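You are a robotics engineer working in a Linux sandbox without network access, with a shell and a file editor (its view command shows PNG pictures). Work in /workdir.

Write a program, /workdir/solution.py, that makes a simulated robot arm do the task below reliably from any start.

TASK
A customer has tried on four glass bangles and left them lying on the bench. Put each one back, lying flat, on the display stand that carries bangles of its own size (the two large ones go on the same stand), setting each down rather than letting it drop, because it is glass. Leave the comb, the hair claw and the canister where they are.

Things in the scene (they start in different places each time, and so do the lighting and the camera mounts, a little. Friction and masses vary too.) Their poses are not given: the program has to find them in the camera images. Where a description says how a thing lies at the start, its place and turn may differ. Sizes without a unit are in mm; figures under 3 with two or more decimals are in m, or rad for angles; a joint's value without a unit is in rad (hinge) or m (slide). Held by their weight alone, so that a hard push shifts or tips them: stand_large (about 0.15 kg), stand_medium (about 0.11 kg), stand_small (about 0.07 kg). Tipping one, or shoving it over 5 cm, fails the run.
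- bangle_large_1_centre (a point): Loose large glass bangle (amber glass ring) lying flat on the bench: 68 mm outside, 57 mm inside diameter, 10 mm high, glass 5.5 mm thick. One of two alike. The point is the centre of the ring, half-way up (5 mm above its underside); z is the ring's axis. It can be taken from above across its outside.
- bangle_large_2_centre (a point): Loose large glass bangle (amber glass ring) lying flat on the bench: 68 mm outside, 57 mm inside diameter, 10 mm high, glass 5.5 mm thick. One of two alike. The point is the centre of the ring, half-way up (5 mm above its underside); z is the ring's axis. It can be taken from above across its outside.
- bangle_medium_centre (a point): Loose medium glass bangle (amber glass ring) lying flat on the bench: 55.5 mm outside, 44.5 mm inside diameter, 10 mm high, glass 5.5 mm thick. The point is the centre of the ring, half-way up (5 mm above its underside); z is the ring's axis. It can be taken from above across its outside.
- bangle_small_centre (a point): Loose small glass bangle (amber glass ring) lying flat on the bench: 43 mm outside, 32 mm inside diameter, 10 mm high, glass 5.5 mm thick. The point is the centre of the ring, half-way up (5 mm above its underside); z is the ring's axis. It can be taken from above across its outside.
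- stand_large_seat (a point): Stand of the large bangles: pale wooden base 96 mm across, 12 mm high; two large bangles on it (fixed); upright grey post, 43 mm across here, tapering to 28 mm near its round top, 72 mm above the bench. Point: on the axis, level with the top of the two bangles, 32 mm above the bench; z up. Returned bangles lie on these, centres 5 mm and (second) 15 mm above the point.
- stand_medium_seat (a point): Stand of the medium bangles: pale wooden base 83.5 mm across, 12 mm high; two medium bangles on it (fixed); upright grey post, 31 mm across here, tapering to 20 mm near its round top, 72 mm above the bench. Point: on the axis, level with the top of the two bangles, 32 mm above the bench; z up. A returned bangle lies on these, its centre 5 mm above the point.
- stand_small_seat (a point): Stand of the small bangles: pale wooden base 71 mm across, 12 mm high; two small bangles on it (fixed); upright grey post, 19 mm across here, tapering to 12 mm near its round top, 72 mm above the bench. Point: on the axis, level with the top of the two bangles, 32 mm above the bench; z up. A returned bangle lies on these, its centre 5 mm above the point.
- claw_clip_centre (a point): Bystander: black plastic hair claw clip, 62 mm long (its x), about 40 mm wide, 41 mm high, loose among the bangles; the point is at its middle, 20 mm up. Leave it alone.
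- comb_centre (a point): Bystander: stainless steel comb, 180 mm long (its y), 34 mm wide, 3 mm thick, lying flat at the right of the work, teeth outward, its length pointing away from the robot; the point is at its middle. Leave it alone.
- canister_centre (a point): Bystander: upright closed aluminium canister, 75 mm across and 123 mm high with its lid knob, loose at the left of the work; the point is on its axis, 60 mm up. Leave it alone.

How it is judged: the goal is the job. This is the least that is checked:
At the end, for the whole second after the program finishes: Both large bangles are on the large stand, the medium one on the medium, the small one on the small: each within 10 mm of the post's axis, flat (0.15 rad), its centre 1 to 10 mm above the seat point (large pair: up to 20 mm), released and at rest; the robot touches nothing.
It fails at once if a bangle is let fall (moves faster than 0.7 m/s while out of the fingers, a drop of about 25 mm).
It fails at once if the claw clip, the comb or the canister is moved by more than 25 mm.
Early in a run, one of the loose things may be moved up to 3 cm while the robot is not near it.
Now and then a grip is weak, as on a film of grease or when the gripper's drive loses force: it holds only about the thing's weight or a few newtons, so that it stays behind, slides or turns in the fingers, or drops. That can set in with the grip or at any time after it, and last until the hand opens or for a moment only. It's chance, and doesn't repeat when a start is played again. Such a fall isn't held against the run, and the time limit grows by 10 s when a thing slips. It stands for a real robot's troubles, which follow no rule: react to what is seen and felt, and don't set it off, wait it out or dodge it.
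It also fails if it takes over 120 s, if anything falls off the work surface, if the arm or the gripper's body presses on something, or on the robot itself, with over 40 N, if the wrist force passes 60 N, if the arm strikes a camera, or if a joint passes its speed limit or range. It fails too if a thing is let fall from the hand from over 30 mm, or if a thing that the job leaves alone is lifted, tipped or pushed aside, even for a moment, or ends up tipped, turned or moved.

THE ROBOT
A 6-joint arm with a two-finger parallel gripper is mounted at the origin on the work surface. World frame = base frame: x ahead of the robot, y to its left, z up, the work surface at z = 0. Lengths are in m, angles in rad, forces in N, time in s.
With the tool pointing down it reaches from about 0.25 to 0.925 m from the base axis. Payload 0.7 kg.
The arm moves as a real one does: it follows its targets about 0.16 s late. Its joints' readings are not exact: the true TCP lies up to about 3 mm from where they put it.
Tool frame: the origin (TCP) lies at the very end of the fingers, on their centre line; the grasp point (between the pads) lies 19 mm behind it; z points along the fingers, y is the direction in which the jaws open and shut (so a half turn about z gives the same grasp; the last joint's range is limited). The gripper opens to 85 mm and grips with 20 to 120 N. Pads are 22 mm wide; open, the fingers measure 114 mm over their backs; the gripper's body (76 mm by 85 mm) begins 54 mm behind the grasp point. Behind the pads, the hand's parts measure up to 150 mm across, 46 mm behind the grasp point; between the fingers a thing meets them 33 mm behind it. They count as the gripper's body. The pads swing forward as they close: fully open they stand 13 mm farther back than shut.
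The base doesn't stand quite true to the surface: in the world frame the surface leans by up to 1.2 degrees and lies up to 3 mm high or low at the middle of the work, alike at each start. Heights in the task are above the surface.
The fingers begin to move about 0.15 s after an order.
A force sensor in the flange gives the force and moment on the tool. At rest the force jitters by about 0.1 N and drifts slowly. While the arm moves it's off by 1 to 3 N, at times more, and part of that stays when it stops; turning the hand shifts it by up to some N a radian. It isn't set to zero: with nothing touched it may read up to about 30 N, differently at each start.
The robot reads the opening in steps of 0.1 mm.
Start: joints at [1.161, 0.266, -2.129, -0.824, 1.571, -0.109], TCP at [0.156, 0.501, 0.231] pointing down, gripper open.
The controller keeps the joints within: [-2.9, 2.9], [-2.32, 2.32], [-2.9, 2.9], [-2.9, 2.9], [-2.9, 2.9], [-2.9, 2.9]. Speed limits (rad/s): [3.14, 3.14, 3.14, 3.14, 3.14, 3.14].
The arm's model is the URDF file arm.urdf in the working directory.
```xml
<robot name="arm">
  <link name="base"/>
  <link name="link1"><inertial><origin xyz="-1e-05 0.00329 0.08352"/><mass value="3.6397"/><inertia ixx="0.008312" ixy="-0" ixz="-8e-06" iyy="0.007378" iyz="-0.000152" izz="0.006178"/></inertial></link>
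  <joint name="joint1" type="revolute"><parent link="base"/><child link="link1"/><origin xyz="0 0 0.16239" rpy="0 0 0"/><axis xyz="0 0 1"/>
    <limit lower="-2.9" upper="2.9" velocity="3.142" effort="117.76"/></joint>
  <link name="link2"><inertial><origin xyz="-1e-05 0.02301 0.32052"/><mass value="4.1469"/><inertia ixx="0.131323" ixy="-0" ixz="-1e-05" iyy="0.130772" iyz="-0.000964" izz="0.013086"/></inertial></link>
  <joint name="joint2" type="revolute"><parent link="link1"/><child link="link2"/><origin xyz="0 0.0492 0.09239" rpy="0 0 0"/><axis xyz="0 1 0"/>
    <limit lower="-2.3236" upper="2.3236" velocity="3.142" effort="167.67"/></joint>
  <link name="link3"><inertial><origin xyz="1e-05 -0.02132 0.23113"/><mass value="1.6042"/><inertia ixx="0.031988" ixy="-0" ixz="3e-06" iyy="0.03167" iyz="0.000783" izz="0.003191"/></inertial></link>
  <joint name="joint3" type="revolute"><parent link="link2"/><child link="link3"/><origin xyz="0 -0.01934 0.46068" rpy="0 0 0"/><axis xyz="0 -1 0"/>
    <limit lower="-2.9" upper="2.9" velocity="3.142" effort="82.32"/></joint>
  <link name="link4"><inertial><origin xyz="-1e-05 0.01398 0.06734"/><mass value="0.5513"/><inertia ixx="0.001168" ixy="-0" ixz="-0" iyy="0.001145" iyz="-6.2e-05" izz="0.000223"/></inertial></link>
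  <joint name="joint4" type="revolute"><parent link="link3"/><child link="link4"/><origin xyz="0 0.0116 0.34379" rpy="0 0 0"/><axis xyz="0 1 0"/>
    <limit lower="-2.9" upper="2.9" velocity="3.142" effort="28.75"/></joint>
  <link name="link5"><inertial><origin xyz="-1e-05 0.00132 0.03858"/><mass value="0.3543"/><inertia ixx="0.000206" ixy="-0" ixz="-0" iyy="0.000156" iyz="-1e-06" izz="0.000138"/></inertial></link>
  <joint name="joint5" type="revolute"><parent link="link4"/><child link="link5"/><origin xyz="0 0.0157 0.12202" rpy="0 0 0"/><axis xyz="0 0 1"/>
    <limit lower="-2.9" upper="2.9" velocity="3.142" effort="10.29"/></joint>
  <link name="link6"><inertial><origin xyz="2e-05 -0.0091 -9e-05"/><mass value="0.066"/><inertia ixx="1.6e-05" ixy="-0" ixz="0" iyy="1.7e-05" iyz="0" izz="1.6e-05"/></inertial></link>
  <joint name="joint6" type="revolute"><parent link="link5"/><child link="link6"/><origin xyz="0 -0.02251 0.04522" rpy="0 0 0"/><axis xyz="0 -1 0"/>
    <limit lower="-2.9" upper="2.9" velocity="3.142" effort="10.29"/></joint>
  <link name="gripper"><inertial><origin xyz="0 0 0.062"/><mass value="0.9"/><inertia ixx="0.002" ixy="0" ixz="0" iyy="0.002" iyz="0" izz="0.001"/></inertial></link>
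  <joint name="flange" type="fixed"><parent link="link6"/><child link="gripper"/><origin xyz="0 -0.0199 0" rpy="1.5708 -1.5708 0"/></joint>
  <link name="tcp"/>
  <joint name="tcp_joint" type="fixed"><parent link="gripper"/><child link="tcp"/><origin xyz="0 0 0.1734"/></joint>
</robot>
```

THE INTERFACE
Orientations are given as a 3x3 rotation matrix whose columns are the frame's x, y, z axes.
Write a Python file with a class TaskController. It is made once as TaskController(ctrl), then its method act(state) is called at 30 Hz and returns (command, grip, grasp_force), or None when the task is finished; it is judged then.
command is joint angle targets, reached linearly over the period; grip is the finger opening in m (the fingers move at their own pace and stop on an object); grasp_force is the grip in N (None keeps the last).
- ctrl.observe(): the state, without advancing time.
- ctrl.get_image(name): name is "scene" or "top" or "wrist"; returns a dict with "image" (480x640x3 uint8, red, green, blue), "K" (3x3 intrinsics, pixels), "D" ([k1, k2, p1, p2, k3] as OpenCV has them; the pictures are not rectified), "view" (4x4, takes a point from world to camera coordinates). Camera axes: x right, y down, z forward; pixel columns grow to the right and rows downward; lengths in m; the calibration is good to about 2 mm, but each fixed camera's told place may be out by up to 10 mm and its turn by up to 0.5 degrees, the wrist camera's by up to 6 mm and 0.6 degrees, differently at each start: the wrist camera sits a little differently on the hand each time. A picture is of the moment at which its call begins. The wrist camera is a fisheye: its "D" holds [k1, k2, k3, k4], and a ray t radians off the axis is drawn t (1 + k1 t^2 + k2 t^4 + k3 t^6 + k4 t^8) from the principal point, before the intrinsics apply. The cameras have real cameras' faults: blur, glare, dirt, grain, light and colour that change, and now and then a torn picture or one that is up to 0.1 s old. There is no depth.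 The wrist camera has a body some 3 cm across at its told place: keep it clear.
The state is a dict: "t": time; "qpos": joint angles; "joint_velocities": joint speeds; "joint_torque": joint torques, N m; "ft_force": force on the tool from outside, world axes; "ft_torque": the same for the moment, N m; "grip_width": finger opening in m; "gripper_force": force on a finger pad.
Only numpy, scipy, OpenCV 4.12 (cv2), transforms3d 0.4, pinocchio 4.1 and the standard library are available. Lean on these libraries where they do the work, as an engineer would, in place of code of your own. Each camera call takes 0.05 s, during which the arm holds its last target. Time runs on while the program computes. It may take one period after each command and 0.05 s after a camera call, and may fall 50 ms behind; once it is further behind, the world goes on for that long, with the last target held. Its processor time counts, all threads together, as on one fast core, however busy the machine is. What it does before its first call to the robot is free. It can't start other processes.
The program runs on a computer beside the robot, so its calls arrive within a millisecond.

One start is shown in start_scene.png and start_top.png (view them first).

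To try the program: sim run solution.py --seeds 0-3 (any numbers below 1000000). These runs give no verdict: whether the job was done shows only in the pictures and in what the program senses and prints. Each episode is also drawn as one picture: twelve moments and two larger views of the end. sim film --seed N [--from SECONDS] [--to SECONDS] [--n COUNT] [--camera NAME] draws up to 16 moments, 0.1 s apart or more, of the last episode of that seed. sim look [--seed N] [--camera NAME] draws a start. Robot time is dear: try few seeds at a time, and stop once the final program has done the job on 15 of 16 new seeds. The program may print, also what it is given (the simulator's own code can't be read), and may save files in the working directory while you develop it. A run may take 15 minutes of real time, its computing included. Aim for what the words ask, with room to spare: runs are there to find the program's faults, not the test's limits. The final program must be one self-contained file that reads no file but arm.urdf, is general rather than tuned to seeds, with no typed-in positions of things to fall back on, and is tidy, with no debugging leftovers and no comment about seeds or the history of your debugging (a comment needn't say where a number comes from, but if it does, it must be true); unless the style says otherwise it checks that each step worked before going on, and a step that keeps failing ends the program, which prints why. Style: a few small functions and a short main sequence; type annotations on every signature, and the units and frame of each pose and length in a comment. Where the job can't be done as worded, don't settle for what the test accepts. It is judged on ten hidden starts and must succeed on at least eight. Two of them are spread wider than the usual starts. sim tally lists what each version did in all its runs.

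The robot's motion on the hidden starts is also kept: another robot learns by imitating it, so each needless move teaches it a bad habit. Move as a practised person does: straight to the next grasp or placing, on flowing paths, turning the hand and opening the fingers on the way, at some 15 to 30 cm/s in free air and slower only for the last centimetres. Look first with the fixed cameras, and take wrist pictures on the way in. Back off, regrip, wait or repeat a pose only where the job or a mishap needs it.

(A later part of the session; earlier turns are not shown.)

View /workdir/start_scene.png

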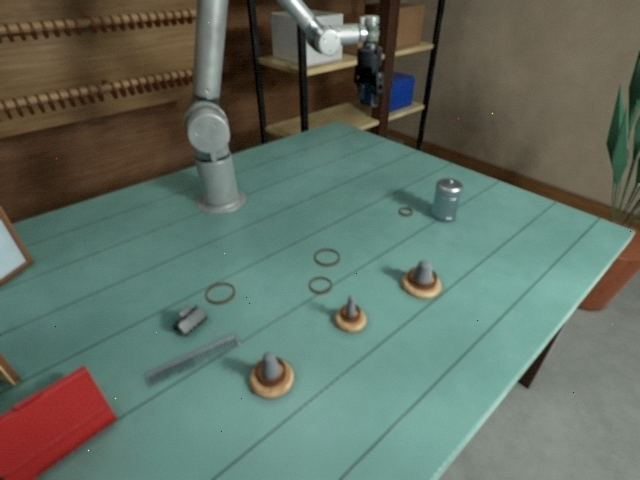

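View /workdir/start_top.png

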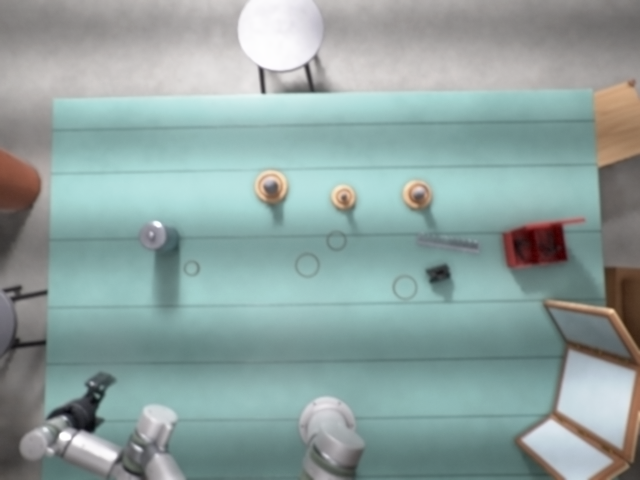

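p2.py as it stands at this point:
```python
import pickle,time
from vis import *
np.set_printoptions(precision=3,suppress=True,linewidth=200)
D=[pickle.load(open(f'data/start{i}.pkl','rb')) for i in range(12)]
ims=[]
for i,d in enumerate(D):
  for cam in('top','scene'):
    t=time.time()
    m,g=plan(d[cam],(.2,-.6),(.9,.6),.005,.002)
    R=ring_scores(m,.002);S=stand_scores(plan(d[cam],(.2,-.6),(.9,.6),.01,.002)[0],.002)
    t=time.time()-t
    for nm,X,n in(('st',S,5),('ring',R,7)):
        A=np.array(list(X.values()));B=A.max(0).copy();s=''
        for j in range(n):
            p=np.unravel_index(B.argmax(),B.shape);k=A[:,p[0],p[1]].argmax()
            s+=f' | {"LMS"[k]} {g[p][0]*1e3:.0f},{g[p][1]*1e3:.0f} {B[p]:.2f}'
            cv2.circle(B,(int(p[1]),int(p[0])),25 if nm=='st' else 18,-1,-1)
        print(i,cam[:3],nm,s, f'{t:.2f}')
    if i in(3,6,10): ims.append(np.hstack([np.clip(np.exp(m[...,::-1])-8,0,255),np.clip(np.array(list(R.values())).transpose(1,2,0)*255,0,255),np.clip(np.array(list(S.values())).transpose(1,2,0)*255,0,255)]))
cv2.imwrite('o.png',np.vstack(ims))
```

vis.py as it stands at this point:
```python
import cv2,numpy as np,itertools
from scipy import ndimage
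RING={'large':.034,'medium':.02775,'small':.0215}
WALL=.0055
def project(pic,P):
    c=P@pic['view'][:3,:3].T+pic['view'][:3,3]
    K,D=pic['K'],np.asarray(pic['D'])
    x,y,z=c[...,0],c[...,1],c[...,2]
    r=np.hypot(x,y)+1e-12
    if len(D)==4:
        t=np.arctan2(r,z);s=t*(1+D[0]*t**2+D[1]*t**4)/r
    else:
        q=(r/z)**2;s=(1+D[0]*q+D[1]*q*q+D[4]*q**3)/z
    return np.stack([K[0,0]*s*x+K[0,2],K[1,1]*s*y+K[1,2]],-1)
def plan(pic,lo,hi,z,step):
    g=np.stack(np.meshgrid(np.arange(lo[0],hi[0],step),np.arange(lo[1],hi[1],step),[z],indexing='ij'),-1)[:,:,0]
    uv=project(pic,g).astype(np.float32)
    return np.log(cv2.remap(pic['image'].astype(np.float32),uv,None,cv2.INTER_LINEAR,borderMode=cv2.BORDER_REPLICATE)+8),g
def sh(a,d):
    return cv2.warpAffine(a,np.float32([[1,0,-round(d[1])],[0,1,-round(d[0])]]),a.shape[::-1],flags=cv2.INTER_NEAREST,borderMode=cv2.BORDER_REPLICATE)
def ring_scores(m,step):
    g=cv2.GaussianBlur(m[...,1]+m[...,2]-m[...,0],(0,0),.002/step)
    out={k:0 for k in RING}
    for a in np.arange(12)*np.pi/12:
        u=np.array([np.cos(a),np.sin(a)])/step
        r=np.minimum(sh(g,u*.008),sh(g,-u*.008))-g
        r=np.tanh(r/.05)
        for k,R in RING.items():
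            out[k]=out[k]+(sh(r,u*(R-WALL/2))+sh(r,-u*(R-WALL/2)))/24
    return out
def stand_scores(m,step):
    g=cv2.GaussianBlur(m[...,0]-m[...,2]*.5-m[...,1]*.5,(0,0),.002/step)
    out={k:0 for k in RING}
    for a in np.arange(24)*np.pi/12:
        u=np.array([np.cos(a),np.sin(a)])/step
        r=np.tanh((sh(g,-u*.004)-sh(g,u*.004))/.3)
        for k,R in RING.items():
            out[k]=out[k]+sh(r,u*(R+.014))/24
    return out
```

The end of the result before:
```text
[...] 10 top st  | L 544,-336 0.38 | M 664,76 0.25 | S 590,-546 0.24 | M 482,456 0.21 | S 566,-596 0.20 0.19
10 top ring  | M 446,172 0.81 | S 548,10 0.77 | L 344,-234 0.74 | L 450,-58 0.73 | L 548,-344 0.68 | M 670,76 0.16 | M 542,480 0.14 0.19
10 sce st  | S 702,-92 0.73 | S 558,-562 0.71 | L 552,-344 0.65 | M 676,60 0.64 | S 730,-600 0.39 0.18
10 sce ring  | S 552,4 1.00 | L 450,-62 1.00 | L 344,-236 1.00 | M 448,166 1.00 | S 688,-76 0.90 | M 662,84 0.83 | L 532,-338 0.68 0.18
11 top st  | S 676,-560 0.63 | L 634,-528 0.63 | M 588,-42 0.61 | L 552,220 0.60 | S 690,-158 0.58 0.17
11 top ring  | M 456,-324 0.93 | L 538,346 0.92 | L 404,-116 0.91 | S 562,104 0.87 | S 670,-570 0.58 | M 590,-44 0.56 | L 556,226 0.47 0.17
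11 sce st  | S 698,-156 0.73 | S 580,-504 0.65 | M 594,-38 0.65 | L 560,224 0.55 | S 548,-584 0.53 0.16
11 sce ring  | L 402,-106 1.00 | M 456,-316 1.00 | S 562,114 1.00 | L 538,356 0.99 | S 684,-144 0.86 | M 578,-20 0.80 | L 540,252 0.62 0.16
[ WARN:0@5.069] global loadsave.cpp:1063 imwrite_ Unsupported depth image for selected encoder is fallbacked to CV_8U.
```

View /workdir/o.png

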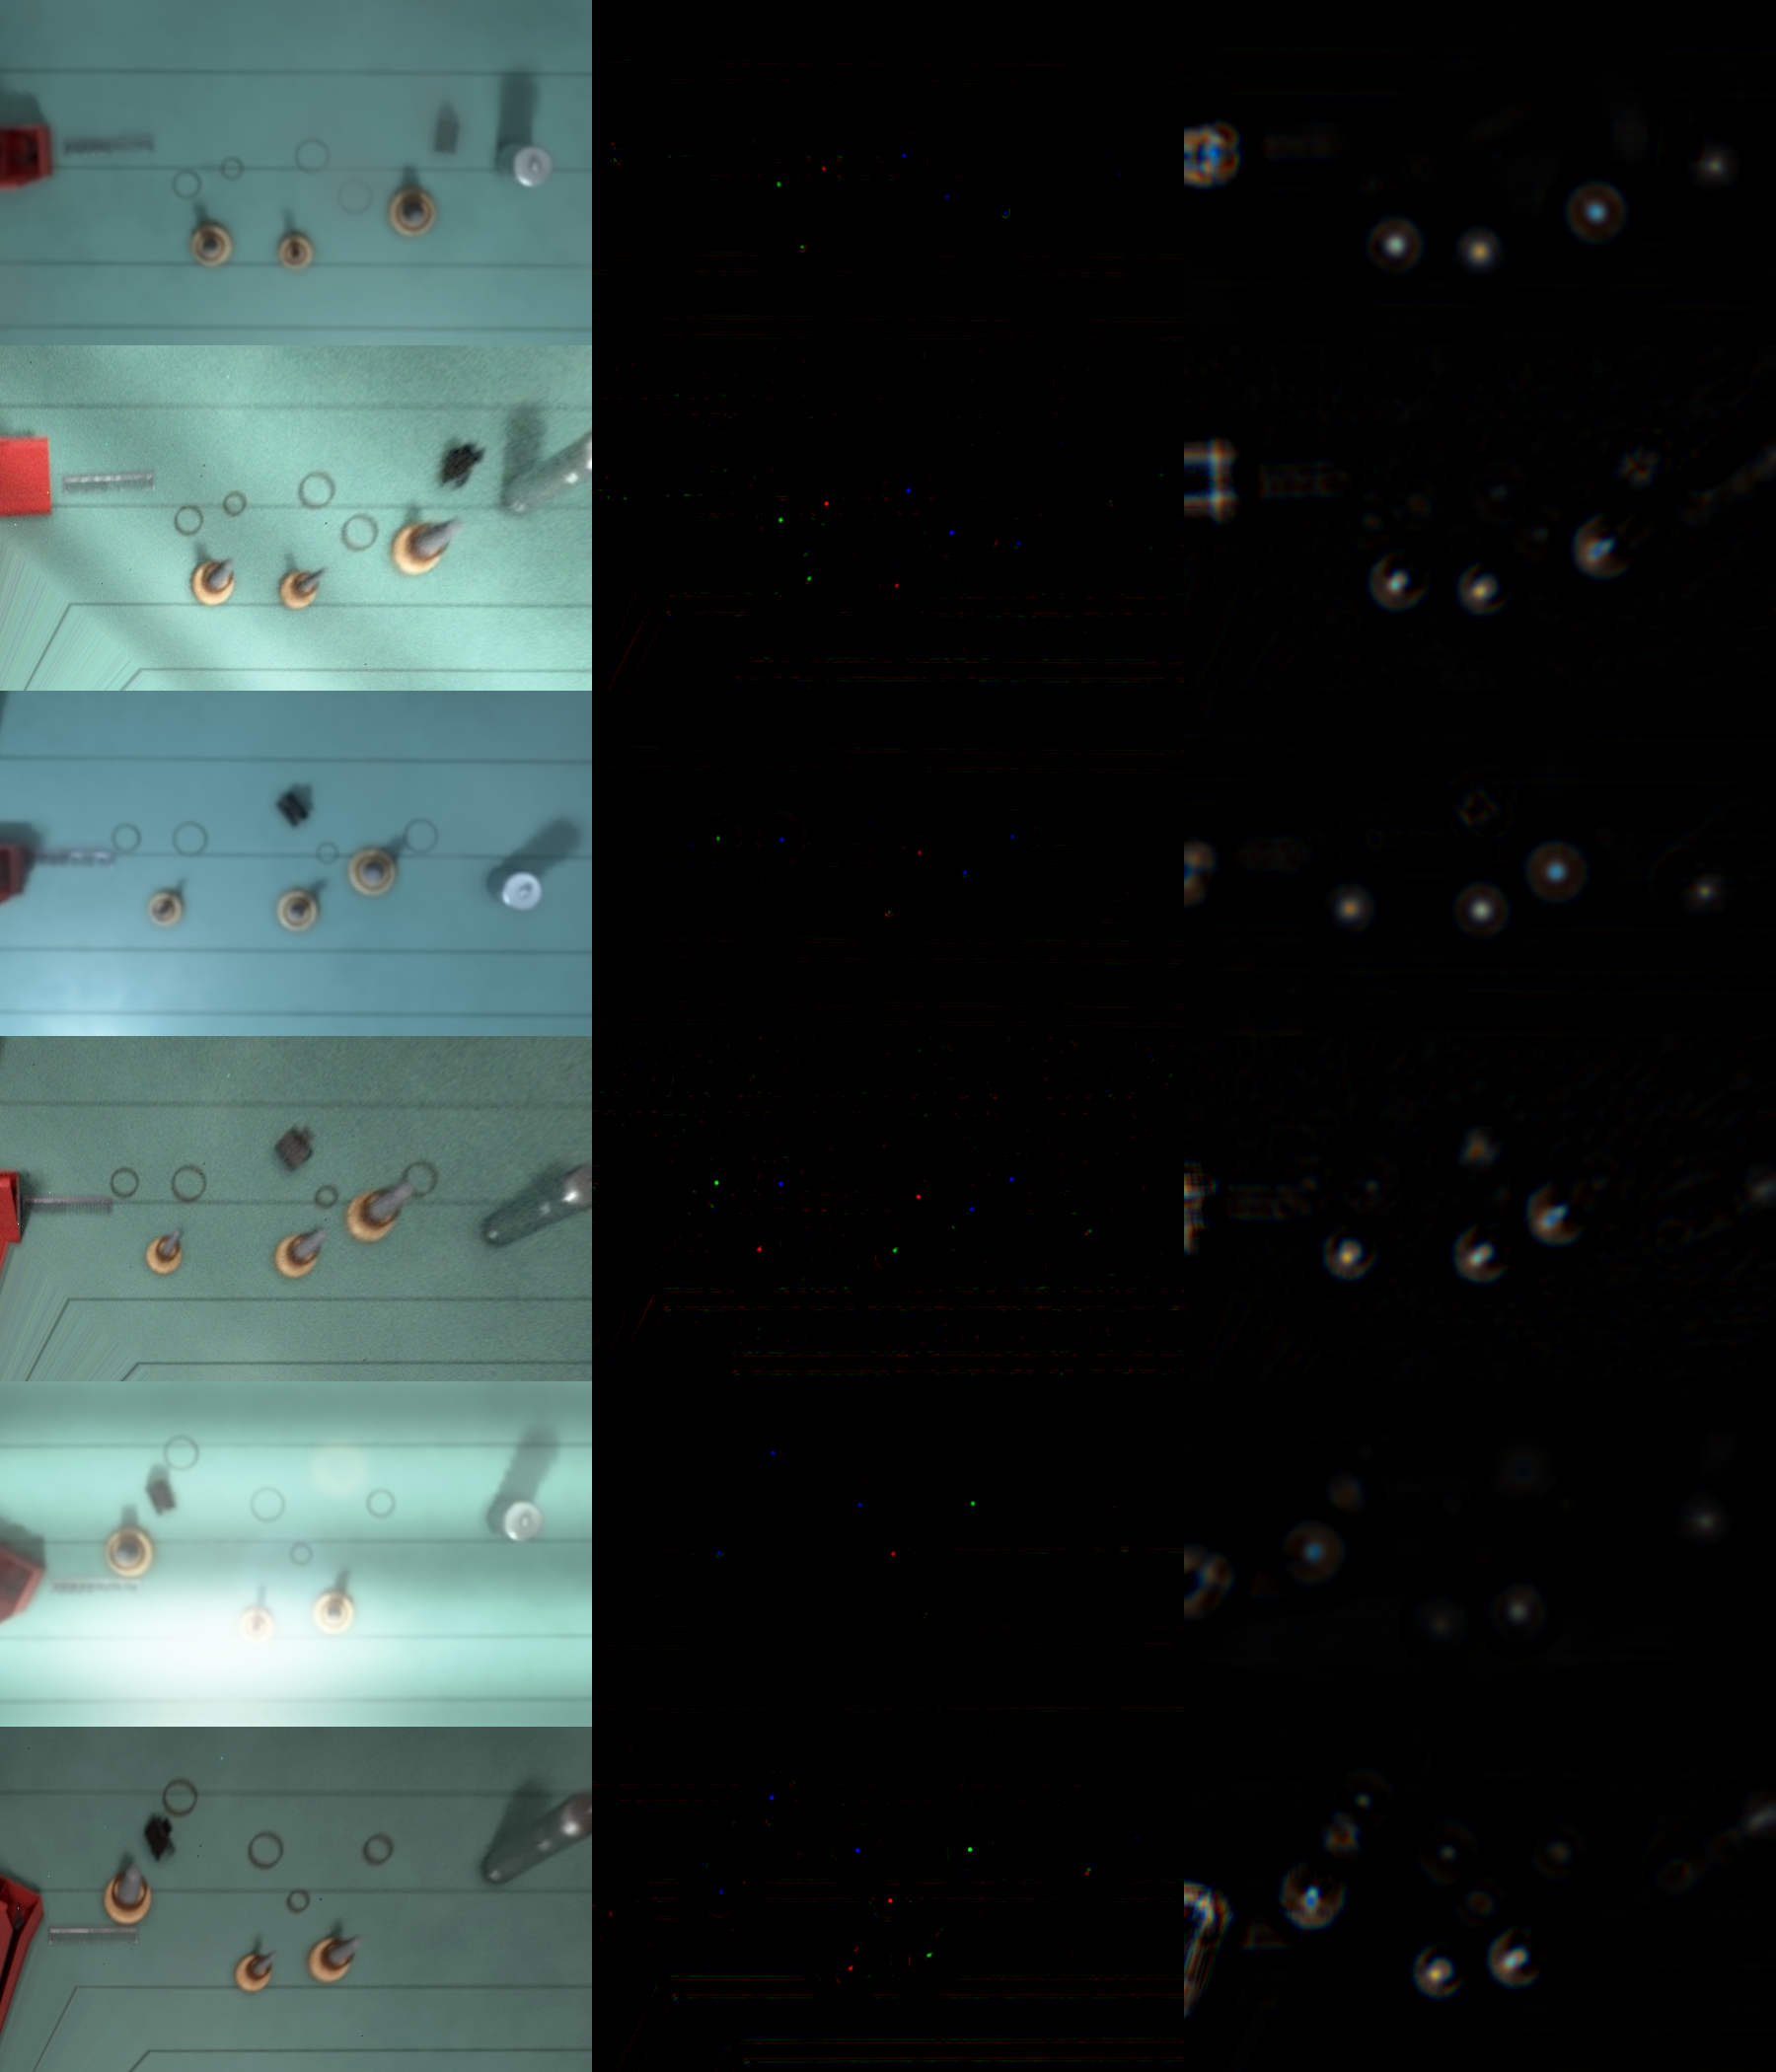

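```bash
cd /workdir; sed -i 's/g=cv2.GaussianBlur(m\[...,0\]-m\[...,2\]\*.5-m\[...,1\]\*.5,(0,0),.002\/step)/g=cv2.GaussianBlur(m[...,1]-m[...,2],(0,0),.002\/step)*1.5/' vis.py; python3 p2.py 2>/dev/null| grep ' st '
(cat vis.py; cat <<'E'
import pinocchio as pin,pickle,os
m_=pin.buildModelFromUrdf('arm.urdf');dd=m_.createData();F=m_.getFrameId('tcp')
def fk(q):
    pin.framesForwardKinematics(m_,dd,q);return dd.oMf[F].copy()
def ik(p,yaw,q):
    c,s=np.cos(yaw),np.sin(yaw);G=pin.SE3(np.array([[c,s,0],[s,-c,0],[0,0,-1.]]),p)
    for _ in range(5):
        e=pin.log6(fk(q).actInv(G)).vector
        q=q+np.linalg.solve(pin.computeFrameJacobian(m_,dd,q,F),e)
    return q
class TaskController:
    def __init__(s,c):
        s.c=c;s.log=[];s.pics=[];s.g=s.main();s.grip=.085
    def act(s,st):
        s.st=st
        try: next(s.g)
        except StopIteration:
            pickle.dump((s.log,s.pics),open(f'data/ex{len([f for f in os.listdir("data") if f.startswith("ex")])}.pkl','wb'));return None
        s.q=ik(s.p[:3],s.p[3],s.q);s.log.append((st,s.q,s.p.copy(),s.grip));return s.q,s.grip,30
    def snap(s,tag,cam='wrist'):
        st=s.c.observe();p=s.c.get_image(cam);p.update(st=st,tag=tag);s.pics.append(p);return p
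    def go(s,p,T,wait=10):
        a=s.p.copy();n=int(T*30)
        for i in range(1,n+1):
            u=i/n;s.p=a+(np.array(p)-a)*u**3*(10-15*u+6*u*u);yield
        for i in range(wait):yield
    def main(s):
        s.q=s.st['qpos'].copy();T=fk(s.q);s.p=np.r_[T.translation,np.arctan2(T.rotation[1,0],T.rotation[0,0])]
        s.snap('start');top=s.snap('top','top')
        m,g=plan(top,(.2,-.45),(.9,.45),.005,.002)
        S=stand_scores(m,.002);R=ring_scores(m,.002)
        st={k:g[np.unravel_index(v.argmax(),v.shape)] for k,v in S.items()}
        for v in R.values():
            for p in st.values(): v[np.linalg.norm(g-p,axis=-1)<.06]=-1
        rg={k:g[np.unravel_index(v.argmax(),v.shape)] for k,v in R.items()}
        print(st,rg)
        for k in RING:
            p=rg[k]
            yield from s.go([*p[:2],.15,0],2);s.snap(('ring',k,p))
            for z in(.09,.05,.025):
                yield from s.go([*p[:2],z,0],.6);s.snap(('ring',k,p))
            yield from s.go([*p[:2],.15,0],.7,0)
            p=st[k]
            yield from s.go([*p[:2],.15,0],1.5);s.snap(('stand',k,p))
            yield from s.go([*p[:2],.09,0],.6);s.snap(('stand',k,p))
            yield from s.go([*p[:2],.15,0],.6,0)
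        s.grip=.06
        for xy in((.27,-.15),(.27,.2)):
            yield from s.go([*xy,.15,0],1.5,0)
            yield from s.go([*xy,.015,0],1)
            f0=s.st['ft_force'][2]
            while s.st['ft_force'][2]-f0<4 and s.p[2]>-.03:
                s.p[2]-=.01/30;yield
            for i in range(12):yield
            s.snap('touch')
            yield from s.go([*xy,.15,0],.8,0)
E
) > ex.py; sim run ex.py --seeds 0-1
```

```text
0 top st  | S 628,230 0.35 | L 708,-64 0.35 | M 644,-214 0.33 | M 690,-16 0.10 | M 564,-524 0.09 0.72
0 sce st  | M 654,-214 0.47 | L 716,-66 0.42 | S 640,218 0.38 | S 668,-82 0.15 | S 610,-238 0.14 0.44
1 top st  | M 538,-242 0.38 | S 644,82 0.37 | L 642,202 0.35 | S 560,-572 0.27 | S 482,-518 0.24 0.28
1 sce st  | M 536,-244 0.46 | S 644,78 0.42 | L 642,194 0.34 | S 592,182 0.16 | S 498,-278 0.15 0.28
2 top st  | M 580,-154 0.35 | S 506,242 0.35 | L 672,36 0.34 | S 708,72 0.09 | S 644,-6 0.09 0.28
2 sce st  | M 600,-178 0.46 | L 694,8 0.42 | S 528,212 0.40 | S 658,-28 0.15 | S 722,58 0.13 0.27
3 top st  | L 624,232 0.31 | S 706,-2 0.31 | M 692,-170 0.30 | S 600,276 0.12 | S 664,198 0.09 0.29
3 sce st  | M 684,-174 0.40 | S 698,-4 0.38 | L 618,232 0.27 | S 560,224 0.12 | S 476,-560 0.12 0.54
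4 top st  | M 592,-108 0.36 | L 668,48 0.33 | S 664,224 0.31 | S 614,-532 0.25 | S 656,-486 0.14 0.69
4 sce st  | M 604,-104 0.40 | L 682,48 0.35 | S 674,222 0.32 | S 622,-56 0.12 | S 708,104 0.12 0.30
5 top st  | L 692,-12 0.40 | S 664,-240 0.37 | M 662,148 0.36 | M 672,34 0.12 | S 642,-22 0.11 0.27
5 sce st  | S 668,-238 0.57 | L 698,-12 0.41 | M 672,148 0.38 | S 738,22 0.13 | L 640,108 0.13 0.30
6 top st  | L 566,154 0.35 | M 644,2 0.32 | S 640,-264 0.28 | S 530,118 0.10 | S 604,120 0.08 0.31
6 sce st  | S 648,-272 0.50 | M 650,-10 0.39 | L 574,142 0.32 | S 520,124 0.17 | S 684,28 0.15 0.61
7 top st  | S 672,6 0.37 | L 596,248 0.35 | M 530,-314 0.35 | S 552,272 0.11 | L 568,204 0.10 0.28
7 sce st  | S 680,2 0.43 | M 538,-322 0.43 | L 604,246 0.32 | S 556,230 0.17 | S 510,-364 0.17 0.44
8 top st  | M 574,308 0.30 | S 638,6 0.27 | L 664,-112 0.26 | S 550,-600 0.14 | S 586,-538 0.11 0.30
8 sce st  | L 656,-118 0.42 | S 630,0 0.38 | M 570,302 0.33 | S 610,-146 0.14 | S 514,300 0.14 0.30
9 top st  | S 542,102 0.36 | L 578,-74 0.34 | L 520,-364 0.34 | S 476,-388 0.11 | S 580,-124 0.10 0.31
9 sce st  | M 536,-364 0.41 | L 604,-82 0.34 | S 568,90 0.33 | M 528,-414 0.16 | S 558,-108 0.15 0.25
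10 top st  | L 542,-334 0.20 | M 662,78 0.14 | S 576,-296 0.07 | S 692,-82 0.07 | S 512,-380 0.06 0.27
10 sce st  | S 702,-94 0.50 | L 556,-344 0.45 | M 676,60 0.41 | S 580,-300 0.16 | S 530,-392 0.16 0.57
11 top st  | M 584,-42 0.38 | L 550,220 0.36 | S 688,-158 0.35 | S 620,-554 0.13 | M 514,184 0.12 0.34
11 sce st  | S 698,-156 0.51 | M 594,-40 0.43 | L 560,220 0.35 | S 508,210 0.16 | S 546,-56 0.15 0.29
seed 0: ran (41.02 s, 0.18 s of it while the program computed)
  peaks (forces smoothed over 0.04 s; joint_speed as a share of its limit): {'wrist_N': 36.14, 'joint_speed': 0.96}
  printed:
    {'large': array([0.626, 0.232, 0.005]), 'medium': array([ 0.692, -0.172,  0.005]), 'small': array([ 0.706, -0.002,  0.005])} {'large': array([0.514, 0.032, 0.005]), 'medium': array([ 0.572, -0.222,  0.005]), 'small': array([ 0.54 , -0.13 ,  0.005])}
seed 1: ran (40.9 s, 0.07 s of it while the program computed)
  peaks (forces smoothed over 0.04 s; joint_speed as a share of its limit): {'wrist_N': 35.51, 'joint_speed': 0.96}
  printed:
    {'large': array([0.674, 0.036, 0.005]), 'medium': array([ 0.58 , -0.156,  0.005]), 'small': array([0.506, 0.244, 0.005])} {'large': array([0.53 , 0.092, 0.005]), 'medium': array([0.358, 0.306, 0.005]), 'small': array([ 0.49 , -0.036,  0.005])}
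seed 0 drawn, picture: /workdir/pics/film_14_0.png
seed 1 drawn, picture: /workdir/pics/film_14_1.png
2 run
```

```bash
cd /workdir; cat > p3.py <<'E'
import pickle
from ex import *
np.set_printoptions(precision=4,suppress=True,linewidth=200)
log,pics=pickle.load(open('data/ex0.pkl','rb'))
ims=[p['image'][...,::-1] for p in pics[2:20]]
cv2.imwrite('o.png',np.vstack([np.hstack([ims[6*i+j] for j in (1,3,5)]) for i in range(3)]))
for e in(0,1):
  log,pics=pickle.load(open(f'data/ex{e}.pkl','rb'))
  t=np.array([l[0]['t'] for l in log]);P=np.array([fk(l[0]['qpos']).translation for l in log]);C=np.array([l[2] for l in log]);Fo=np.array([l[0]['ft_force'] for l in log])
  if e==0:
    for i in range(60,100,2):print(i,round(t[i],3),C[i,:3],P[i],Fo[i])
  k=[i for i in range(1,len(t)) if Fo[i,2]-Fo[i-8,2]>3 and C[i,2]<.02]
  last=-99
  for i in k:
    if i>last+40:
        last=i;print()
        for j in range(i-4,i+16):print(j,round(t[j],3),C[j,:3],P[j],Fo[j],log[j][0]['grip_width'],log[j][0]['gripper_force'])
E
python3 p3.py
```

View /workdir/o.png

```text
60 2.167 [0.53  0.092 0.15 ] [0.5266 0.0948 0.1519] [ -4.436  -11.6428  -5.9485]
62 2.233 [0.53  0.092 0.15 ] [0.5282 0.0934 0.1511] [ -4.1173 -11.9158  -5.5638]
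64 2.3 [0.53  0.092 0.15 ] [0.529  0.0928 0.1507] [ -4.4667 -11.3659  -5.5109]
66 2.367 [0.53  0.092 0.15 ] [0.5294 0.0926 0.1505] [ -4.6641 -11.7075  -5.6326]
68 2.433 [0.53  0.092 0.15 ] [0.5296 0.0925 0.1504] [ -5.3296 -11.5522  -5.4834]
70 2.5 [0.53   0.092  0.1499] [0.5297 0.0925 0.1503] [ -5.1079 -11.4928  -5.382 ]
72 2.617 [0.53   0.092  0.1479] [0.5298 0.0923 0.1501] [ -5.0044 -11.4798  -5.1959]
74 2.683 [0.53   0.092  0.1419] [0.5298 0.0922 0.1499] [ -4.7738 -11.6953  -5.0023]
76 2.75 [0.53   0.092  0.1321] [0.5299 0.0922 0.1485] [ -5.0969 -11.8843  -5.097 ]
78 2.817 [0.53  0.092 0.12 ] [0.5321 0.0923 0.146 ] [ -5.1634 -12.0872  -3.8493]
80 2.883 [0.53   0.092  0.1079] [0.5336 0.0923 0.1397] [ -5.3677 -11.5128  -4.078 ]
82 2.95 [0.53   0.092  0.0981] [0.5335 0.0923 0.1296] [ -5.5896 -12.1376  -4.7507]
84 3.017 [0.53   0.092  0.0921] [0.5332 0.0923 0.1181] [ -4.5622 -11.812   -5.5379]
86 3.083 [0.53   0.092  0.0901] [0.5328 0.0922 0.1072] [ -4.8616 -12.1375  -6.296 ]
88 3.15 [0.53  0.092 0.09 ] [0.5322 0.0921 0.0987] [ -4.4418 -11.7195  -5.5791]
90 3.217 [0.53  0.092 0.09 ] [0.5317 0.0921 0.0935] [ -4.3661 -11.6376  -5.8734]
92 3.283 [0.53  0.092 0.09 ] [0.5313 0.0921 0.0914] [ -4.649  -11.6228  -5.6744]
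94 3.35 [0.53  0.092 0.09 ] [0.5311 0.0921 0.0909] [ -5.0681 -12.3669  -5.0562]
96 3.417 [0.53  0.092 0.09 ] [0.531  0.092  0.0909] [ -4.6084 -11.437   -4.9758]
98 3.483 [0.53   0.092  0.0899] [0.5308 0.092  0.0908] [ -4.6894 -11.5802  -5.1076]

937 32.3 [ 0.27   -0.15    0.0067] [ 0.2841 -0.1617  0.002 ] [ -5.0883 -12.0027  -5.0677] 0.059972 0.0
938 32.333 [ 0.27   -0.15    0.0063] [ 0.284  -0.1616  0.0017] [ -4.7669 -11.8077  -5.0448] 0.059972 0.0
939 32.367 [ 0.27  -0.15   0.006] [ 0.2839 -0.1615  0.0014] [ -4.7631 -11.5853  -5.441 ] 0.059972 0.0
940 32.4 [ 0.27   -0.15    0.0057] [ 0.2838 -0.1615  0.0011] [ -4.617  -12.0661  -4.8988] 0.059972 0.27608630532085954
941 32.433 [ 0.27   -0.15    0.0053] [ 0.2838 -0.1615  0.001 ] [ -4.7126 -11.7509  -1.6608] 0.059972 1.7009743557719048
942 32.467 [ 0.27   -0.15    0.0053] [ 0.2839 -0.1615  0.0009] [ -6.0704 -10.871    2.7975] 0.059972 3.788138610252645
943 32.5 [ 0.27   -0.15    0.0053] [ 0.2839 -0.1615  0.0008] [-8.1006 -9.5874  7.6902] 0.059972 6.396023130510002
944 32.533 [ 0.27   -0.15    0.0053] [ 0.284  -0.1616  0.0007] [-10.8289  -7.8032  13.3801] 0.059972 9.195242011919618
945 32.567 [ 0.27   -0.15    0.0053] [ 0.284  -0.1616  0.0006] [-13.1454  -6.1177  18.4026] 0.059972 11.636985638178885
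946 32.6 [ 0.27   -0.15    0.0053] [ 0.2841 -0.1616  0.0006] [-15.1656  -4.9588  21.5827] 0.059972 13.3831123332493
947 32.633 [ 0.27   -0.15    0.0053] [ 0.2841 -0.1616  0.0006] [-16.5604  -4.1282  24.0793] 0.059972 14.456109667662531
948 32.667 [ 0.27   -0.15    0.0053] [ 0.2841 -0.1617  0.0006] [-17.2784  -3.4724  25.386 ] 0.059972 15.05256244679913
949 32.7 [ 0.27   -0.15    0.0053] [ 0.2841 -0.1617  0.0006] [-17.8964  -3.0534  26.1137] 0.060088 15.36461935378611
950 32.733 [ 0.27   -0.15    0.0053] [ 0.2841 -0.1617  0.0006] [-18.2039  -3.2873  26.0595] 0.060088 15.523139394354075
951 32.767 [ 0.27   -0.15    0.0053] [ 0.2841 -0.1617  0.0006] [-18.4541  -2.5868  26.3863] 0.060088 15.607085600495338
952 32.8 [ 0.27   -0.15    0.0053] [ 0.2841 -0.1617  0.0006] [-18.3557  -2.6996  26.6616] 0.060088 15.6538554886356
953 32.833 [ 0.27   -0.15    0.0053] [ 0.2841 -0.1617  0.0006] [-18.5156  -2.5651  26.3933] 0.060088 15.680758596863598
954 32.867 [ 0.27   -0.15    0.0054] [ 0.2841 -0.1617  0.0006] [-18.0645  -2.453   26.3654] 0.060088 15.699457742739469
955 32.95 [ 0.27   -0.15    0.0061] [ 0.2841 -0.1617  0.0006] [-18.7711  -2.5383  26.8909] 0.060088 15.721932405140251
956 32.983 [ 0.27   -0.15    0.0077] [ 0.2841 -0.1617  0.0006] [-18.2184  -2.7881  26.8186] 0.060088 15.721062370575964

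1113 38.217 [ 0.27   0.2   -0.002] [ 0.27    0.2    -0.0002] [ -4.8483 -11.8827  -5.3245] 0.059972 0.0
1114 38.25 [ 0.27    0.2    -0.0023] [ 0.27    0.2    -0.0005] [ -4.2694 -12.0675  -5.0141] 0.059972 0.0
1115 38.283 [ 0.27    0.2    -0.0027] [ 0.27    0.2    -0.0009] [ -4.2102 -12.1027  -4.9476] 0.059972 0.0
1116 38.317 [ 0.27   0.2   -0.003] [ 0.27    0.2    -0.0012] [ -5.0683 -12.0961  -5.1181] 0.059972 0.0
1117 38.35 [ 0.27   0.2   -0.003] [ 0.27    0.2    -0.0015] [ -5.1205 -12.5369  -0.7932] 0.059972 2.3161930963397026
1118 38.383 [ 0.27   0.2   -0.003] [ 0.2701  0.2    -0.0016] [ -8.9253 -13.7039   5.6999] 0.059972 5.318180378526449
1119 38.417 [ 0.27   0.2   -0.003] [ 0.2701  0.2    -0.0016] [-12.4445 -15.147   12.5373] 0.059972 8.77865206450224
1120 38.45 [ 0.27   0.2   -0.003] [ 0.2701  0.2    -0.0017] [-15.7913 -15.9372  17.7876] 0.059972 11.320117490127025
1121 38.483 [ 0.27   0.2   -0.003] [ 0.2702  0.2    -0.0017] [-17.9878 -16.6231  21.036 ] 0.060088 13.008818215530482
1122 38.517 [ 0.27   0.2   -0.003] [ 0.2702  0.2    -0.0017] [-19.0873 -16.9809  23.1277] 0.060088 13.9792372239026
1123 38.55 [ 0.27   0.2   -0.003] [ 0.2702  0.2    -0.0017] [-20.2991 -17.1025  23.9471] 0.060088 14.481349689303897
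1124 38.583 [ 0.27   0.2   -0.003] [ 0.2702  0.2    -0.0017] [-20.8315 -17.4021  23.9245] 0.060088 14.604290647257585
1125 38.617 [ 0.27   0.2   -0.003] [ 0.2702  0.2    -0.0017] [-20.7389 -17.1491  24.5185] 0.060088 14.759022169746459
1126 38.65 [ 0.27   0.2   -0.003] [ 0.2702  0.2    -0.0017] [-20.8634 -17.4052  24.8336] 0.060088 14.836608374171192
1127 38.683 [ 0.27   0.2   -0.003] [ 0.2702  0.2    -0.0017] [-21.0676 -17.4917  24.8076] 0.060088 14.876989441254409
1128 38.717 [ 0.27   0.2   -0.003] [ 0.2702  0.2001 -0.0017] [-20.9388 -17.2592  25.1815] 0.060088 14.906277433183277
1129 38.75 [ 0.27    0.2    -0.0029] [ 0.2702  0.2    -0.0017] [-20.7394 -17.6449  24.8829] 0.060088 14.923289576981915
1130 38.833 [ 0.27    0.2    -0.0022] [ 0.2702  0.2    -0.0017] [-21.0007 -17.5107  25.1238] 0.060088 14.943542614637408
1131 38.867 [ 0.27    0.2    -0.0005] [ 0.2702  0.2001 -0.0017] [-21.1654 -17.3765  24.6681] 0.060088 14.941898563265568
1132 38.9 [0.27   0.2    0.0024] [ 0.2702  0.2    -0.0017] [-20.8725 -17.4785  24.3357] 0.060088 14.819886802579276

937 32.417 [ 0.27   -0.15    0.0067] [ 0.2841 -0.1617  0.002 ] [ 13.2373   5.3724 -20.5291] 0.059972 0.0
938 32.45 [ 0.27   -0.15    0.0063] [ 0.284  -0.1616  0.0017] [ 13.5039   5.1833 -20.9296] 0.059972 0.0
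939 32.483 [ 0.27  -0.15   0.006] [ 0.2839 -0.1615  0.0014] [ 13.2652   5.4542 -20.4719] 0.059972 0.0
940 32.517 [ 0.27   -0.15    0.0057] [ 0.2838 -0.1615  0.0011] [ 13.5845   5.0914 -20.4344] 0.059972 0.2753155286291076
941 32.55 [ 0.27   -0.15    0.0053] [ 0.2838 -0.1615  0.001 ] [ 13.8106   4.5969 -17.2388] 0.059972 1.7163247436110396
942 32.583 [ 0.27   -0.15    0.0053] [ 0.2839 -0.1615  0.0009] [ 12.4273   6.1082 -12.9424] 0.059972 3.8174727305886336
943 32.617 [ 0.27   -0.15    0.0053] [ 0.2839 -0.1616  0.0008] [10.1265  6.8428 -7.4816] 0.059972 6.529065887443721
944 32.65 [ 0.27   -0.15    0.0053] [ 0.284  -0.1616  0.0007] [ 7.2838  8.6809 -1.4553] 0.059972 9.420363460667431
945 32.683 [ 0.27   -0.15    0.0053] [ 0.284  -0.1616  0.0006] [ 4.4572 10.43    3.6739] 0.059972 11.915082279592752
946 32.717 [ 0.27   -0.15    0.0053] [ 0.2841 -0.1616  0.0006] [ 2.6659 12.0643  6.7534] 0.059972 13.580576714593917
947 32.75 [ 0.27   -0.15    0.0053] [ 0.2841 -0.1616  0.0006] [ 1.7067 12.7725  9.3221] 0.059972 14.680111943744123
948 32.783 [ 0.27   -0.15    0.0053] [ 0.2841 -0.1617  0.0006] [ 0.4673 13.2487 10.5522] 0.059972 15.273377490229905
949 32.817 [ 0.27   -0.15    0.0053] [ 0.2841 -0.1617  0.0006] [ 0.2459 13.8443 11.0628] 0.060088 15.588486324995756
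950 32.85 [ 0.27   -0.15    0.0053] [ 0.2841 -0.1617  0.0006] [-0.6452 13.6897 11.4076] 0.060088 15.747588349040598
951 32.883 [ 0.27   -0.15    0.0053] [ 0.2841 -0.1617  0.0006] [-0.1145 13.9888 11.656 ] 0.060088 15.832974510267377
952 32.917 [ 0.27   -0.15    0.0053] [ 0.2841 -0.1617  0.0006] [-0.4637 13.948  11.5169] 0.060088 15.88042053161189
953 32.95 [ 0.27   -0.15    0.0053] [ 0.2841 -0.1617  0.0006] [-0.2471 14.2536 11.5226] 0.060088 15.909561684820801
954 32.983 [ 0.27   -0.15    0.0054] [ 0.2841 -0.1617  0.0006] [-0.727  14.3438 11.9188] 0.060088 15.926711624488235
955 33.067 [ 0.27   -0.15    0.0061] [ 0.2841 -0.1617  0.0006] [-0.5456 14.3755 11.7032] 0.060088 15.94917562091723
956 33.1 [ 0.27   -0.15    0.0077] [ 0.2841 -0.1617  0.0006] [-0.7061 14.2823 12.1446] 0.060088 15.951439356431365

1113 38.333 [ 0.27   0.2   -0.002] [ 0.27    0.2    -0.0002] [ 14.0522   5.2228 -21.0374] 0.059972 0.0
1114 38.367 [ 0.27    0.2    -0.0023] [ 0.27    0.2    -0.0005] [ 13.8801   4.8784 -20.4479] 0.059972 0.0
1115 38.4 [ 0.27    0.2    -0.0027] [ 0.27    0.2    -0.0009] [ 13.3071   4.8702 -20.4054] 0.059972 0.0
1116 38.433 [ 0.27   0.2   -0.003] [ 0.27    0.2    -0.0012] [ 13.6223   4.7511 -20.3354] 0.059972 0.0
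1117 38.467 [ 0.27   0.2   -0.003] [ 0.27    0.2    -0.0015] [ 12.7028   4.8722 -16.3499] 0.059972 2.316610151901841
1118 38.5 [ 0.27   0.2   -0.003] [ 0.2701  0.2    -0.0016] [ 9.1255  3.4385 -9.9027] 0.059972 5.318329744040966
1119 38.533 [ 0.27   0.2   -0.003] [ 0.2701  0.2    -0.0016] [ 5.5233  2.4163 -2.8322] 0.059972 8.77840387634933
1120 38.567 [ 0.27   0.2   -0.003] [ 0.2701  0.2    -0.0017] [2.6363 1.3082 2.4107] 0.059972 11.351411249488592
1121 38.6 [ 0.27   0.2   -0.003] [ 0.2702  0.2    -0.0017] [-0.0591  0.9256  5.4648] 0.060088 13.025286937245255
1122 38.633 [ 0.27   0.2   -0.003] [ 0.2702  0.2    -0.0017] [-1.4478  0.5387  7.4331] 0.060088 13.986640735456604
1123 38.667 [ 0.27   0.2   -0.003] [ 0.2702  0.2    -0.0017] [-2.2472 -0.0675  8.4638] 0.060088 14.490329256441328
1124 38.7 [ 0.27   0.2   -0.003] [ 0.2702  0.2001 -0.0017] [-2.5029 -0.1987  8.89  ] 0.060088 14.742575851123547
1125 38.733 [ 0.27   0.2   -0.003] [ 0.2702  0.2001 -0.0017] [-2.9472 -0.0693  9.3192] 0.060088 14.873775791202206
1126 38.767 [ 0.27   0.2   -0.003] [ 0.2702  0.2001 -0.0017] [-2.8186 -0.3958  9.4633] 0.060088 14.944382926623803
1127 38.8 [ 0.27   0.2   -0.003] [ 0.2702  0.2001 -0.0017] [-3.0366 -0.2403  9.5438] 0.060088 14.981001640262548
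1128 38.833 [ 0.27   0.2   -0.003] [ 0.2702  0.2001 -0.0017] [-3.085  -0.4698  9.6469] 0.060088 15.010582610266283
1129 38.867 [ 0.27    0.2    -0.0029] [ 0.2702  0.2001 -0.0017] [-3.1601 -0.2065  9.7196] 0.060088 15.029421171202557
1130 38.95 [ 0.27    0.2    -0.0022] [ 0.2702  0.2001 -0.0017] [-3.0992 -0.264   9.6256] 0.060088 15.04692436006735
1131 38.983 [ 0.27    0.2    -0.0005] [ 0.2702  0.2001 -0.0017] [-2.9734 -0.2562  9.7363] 0.060088 15.043876226409338
1132 39.017 [0.27   0.2    0.0024] [ 0.2702  0.2    -0.0017] [-1.8055  0.2023  8.3584] 0.060088 14.379465451202122
```

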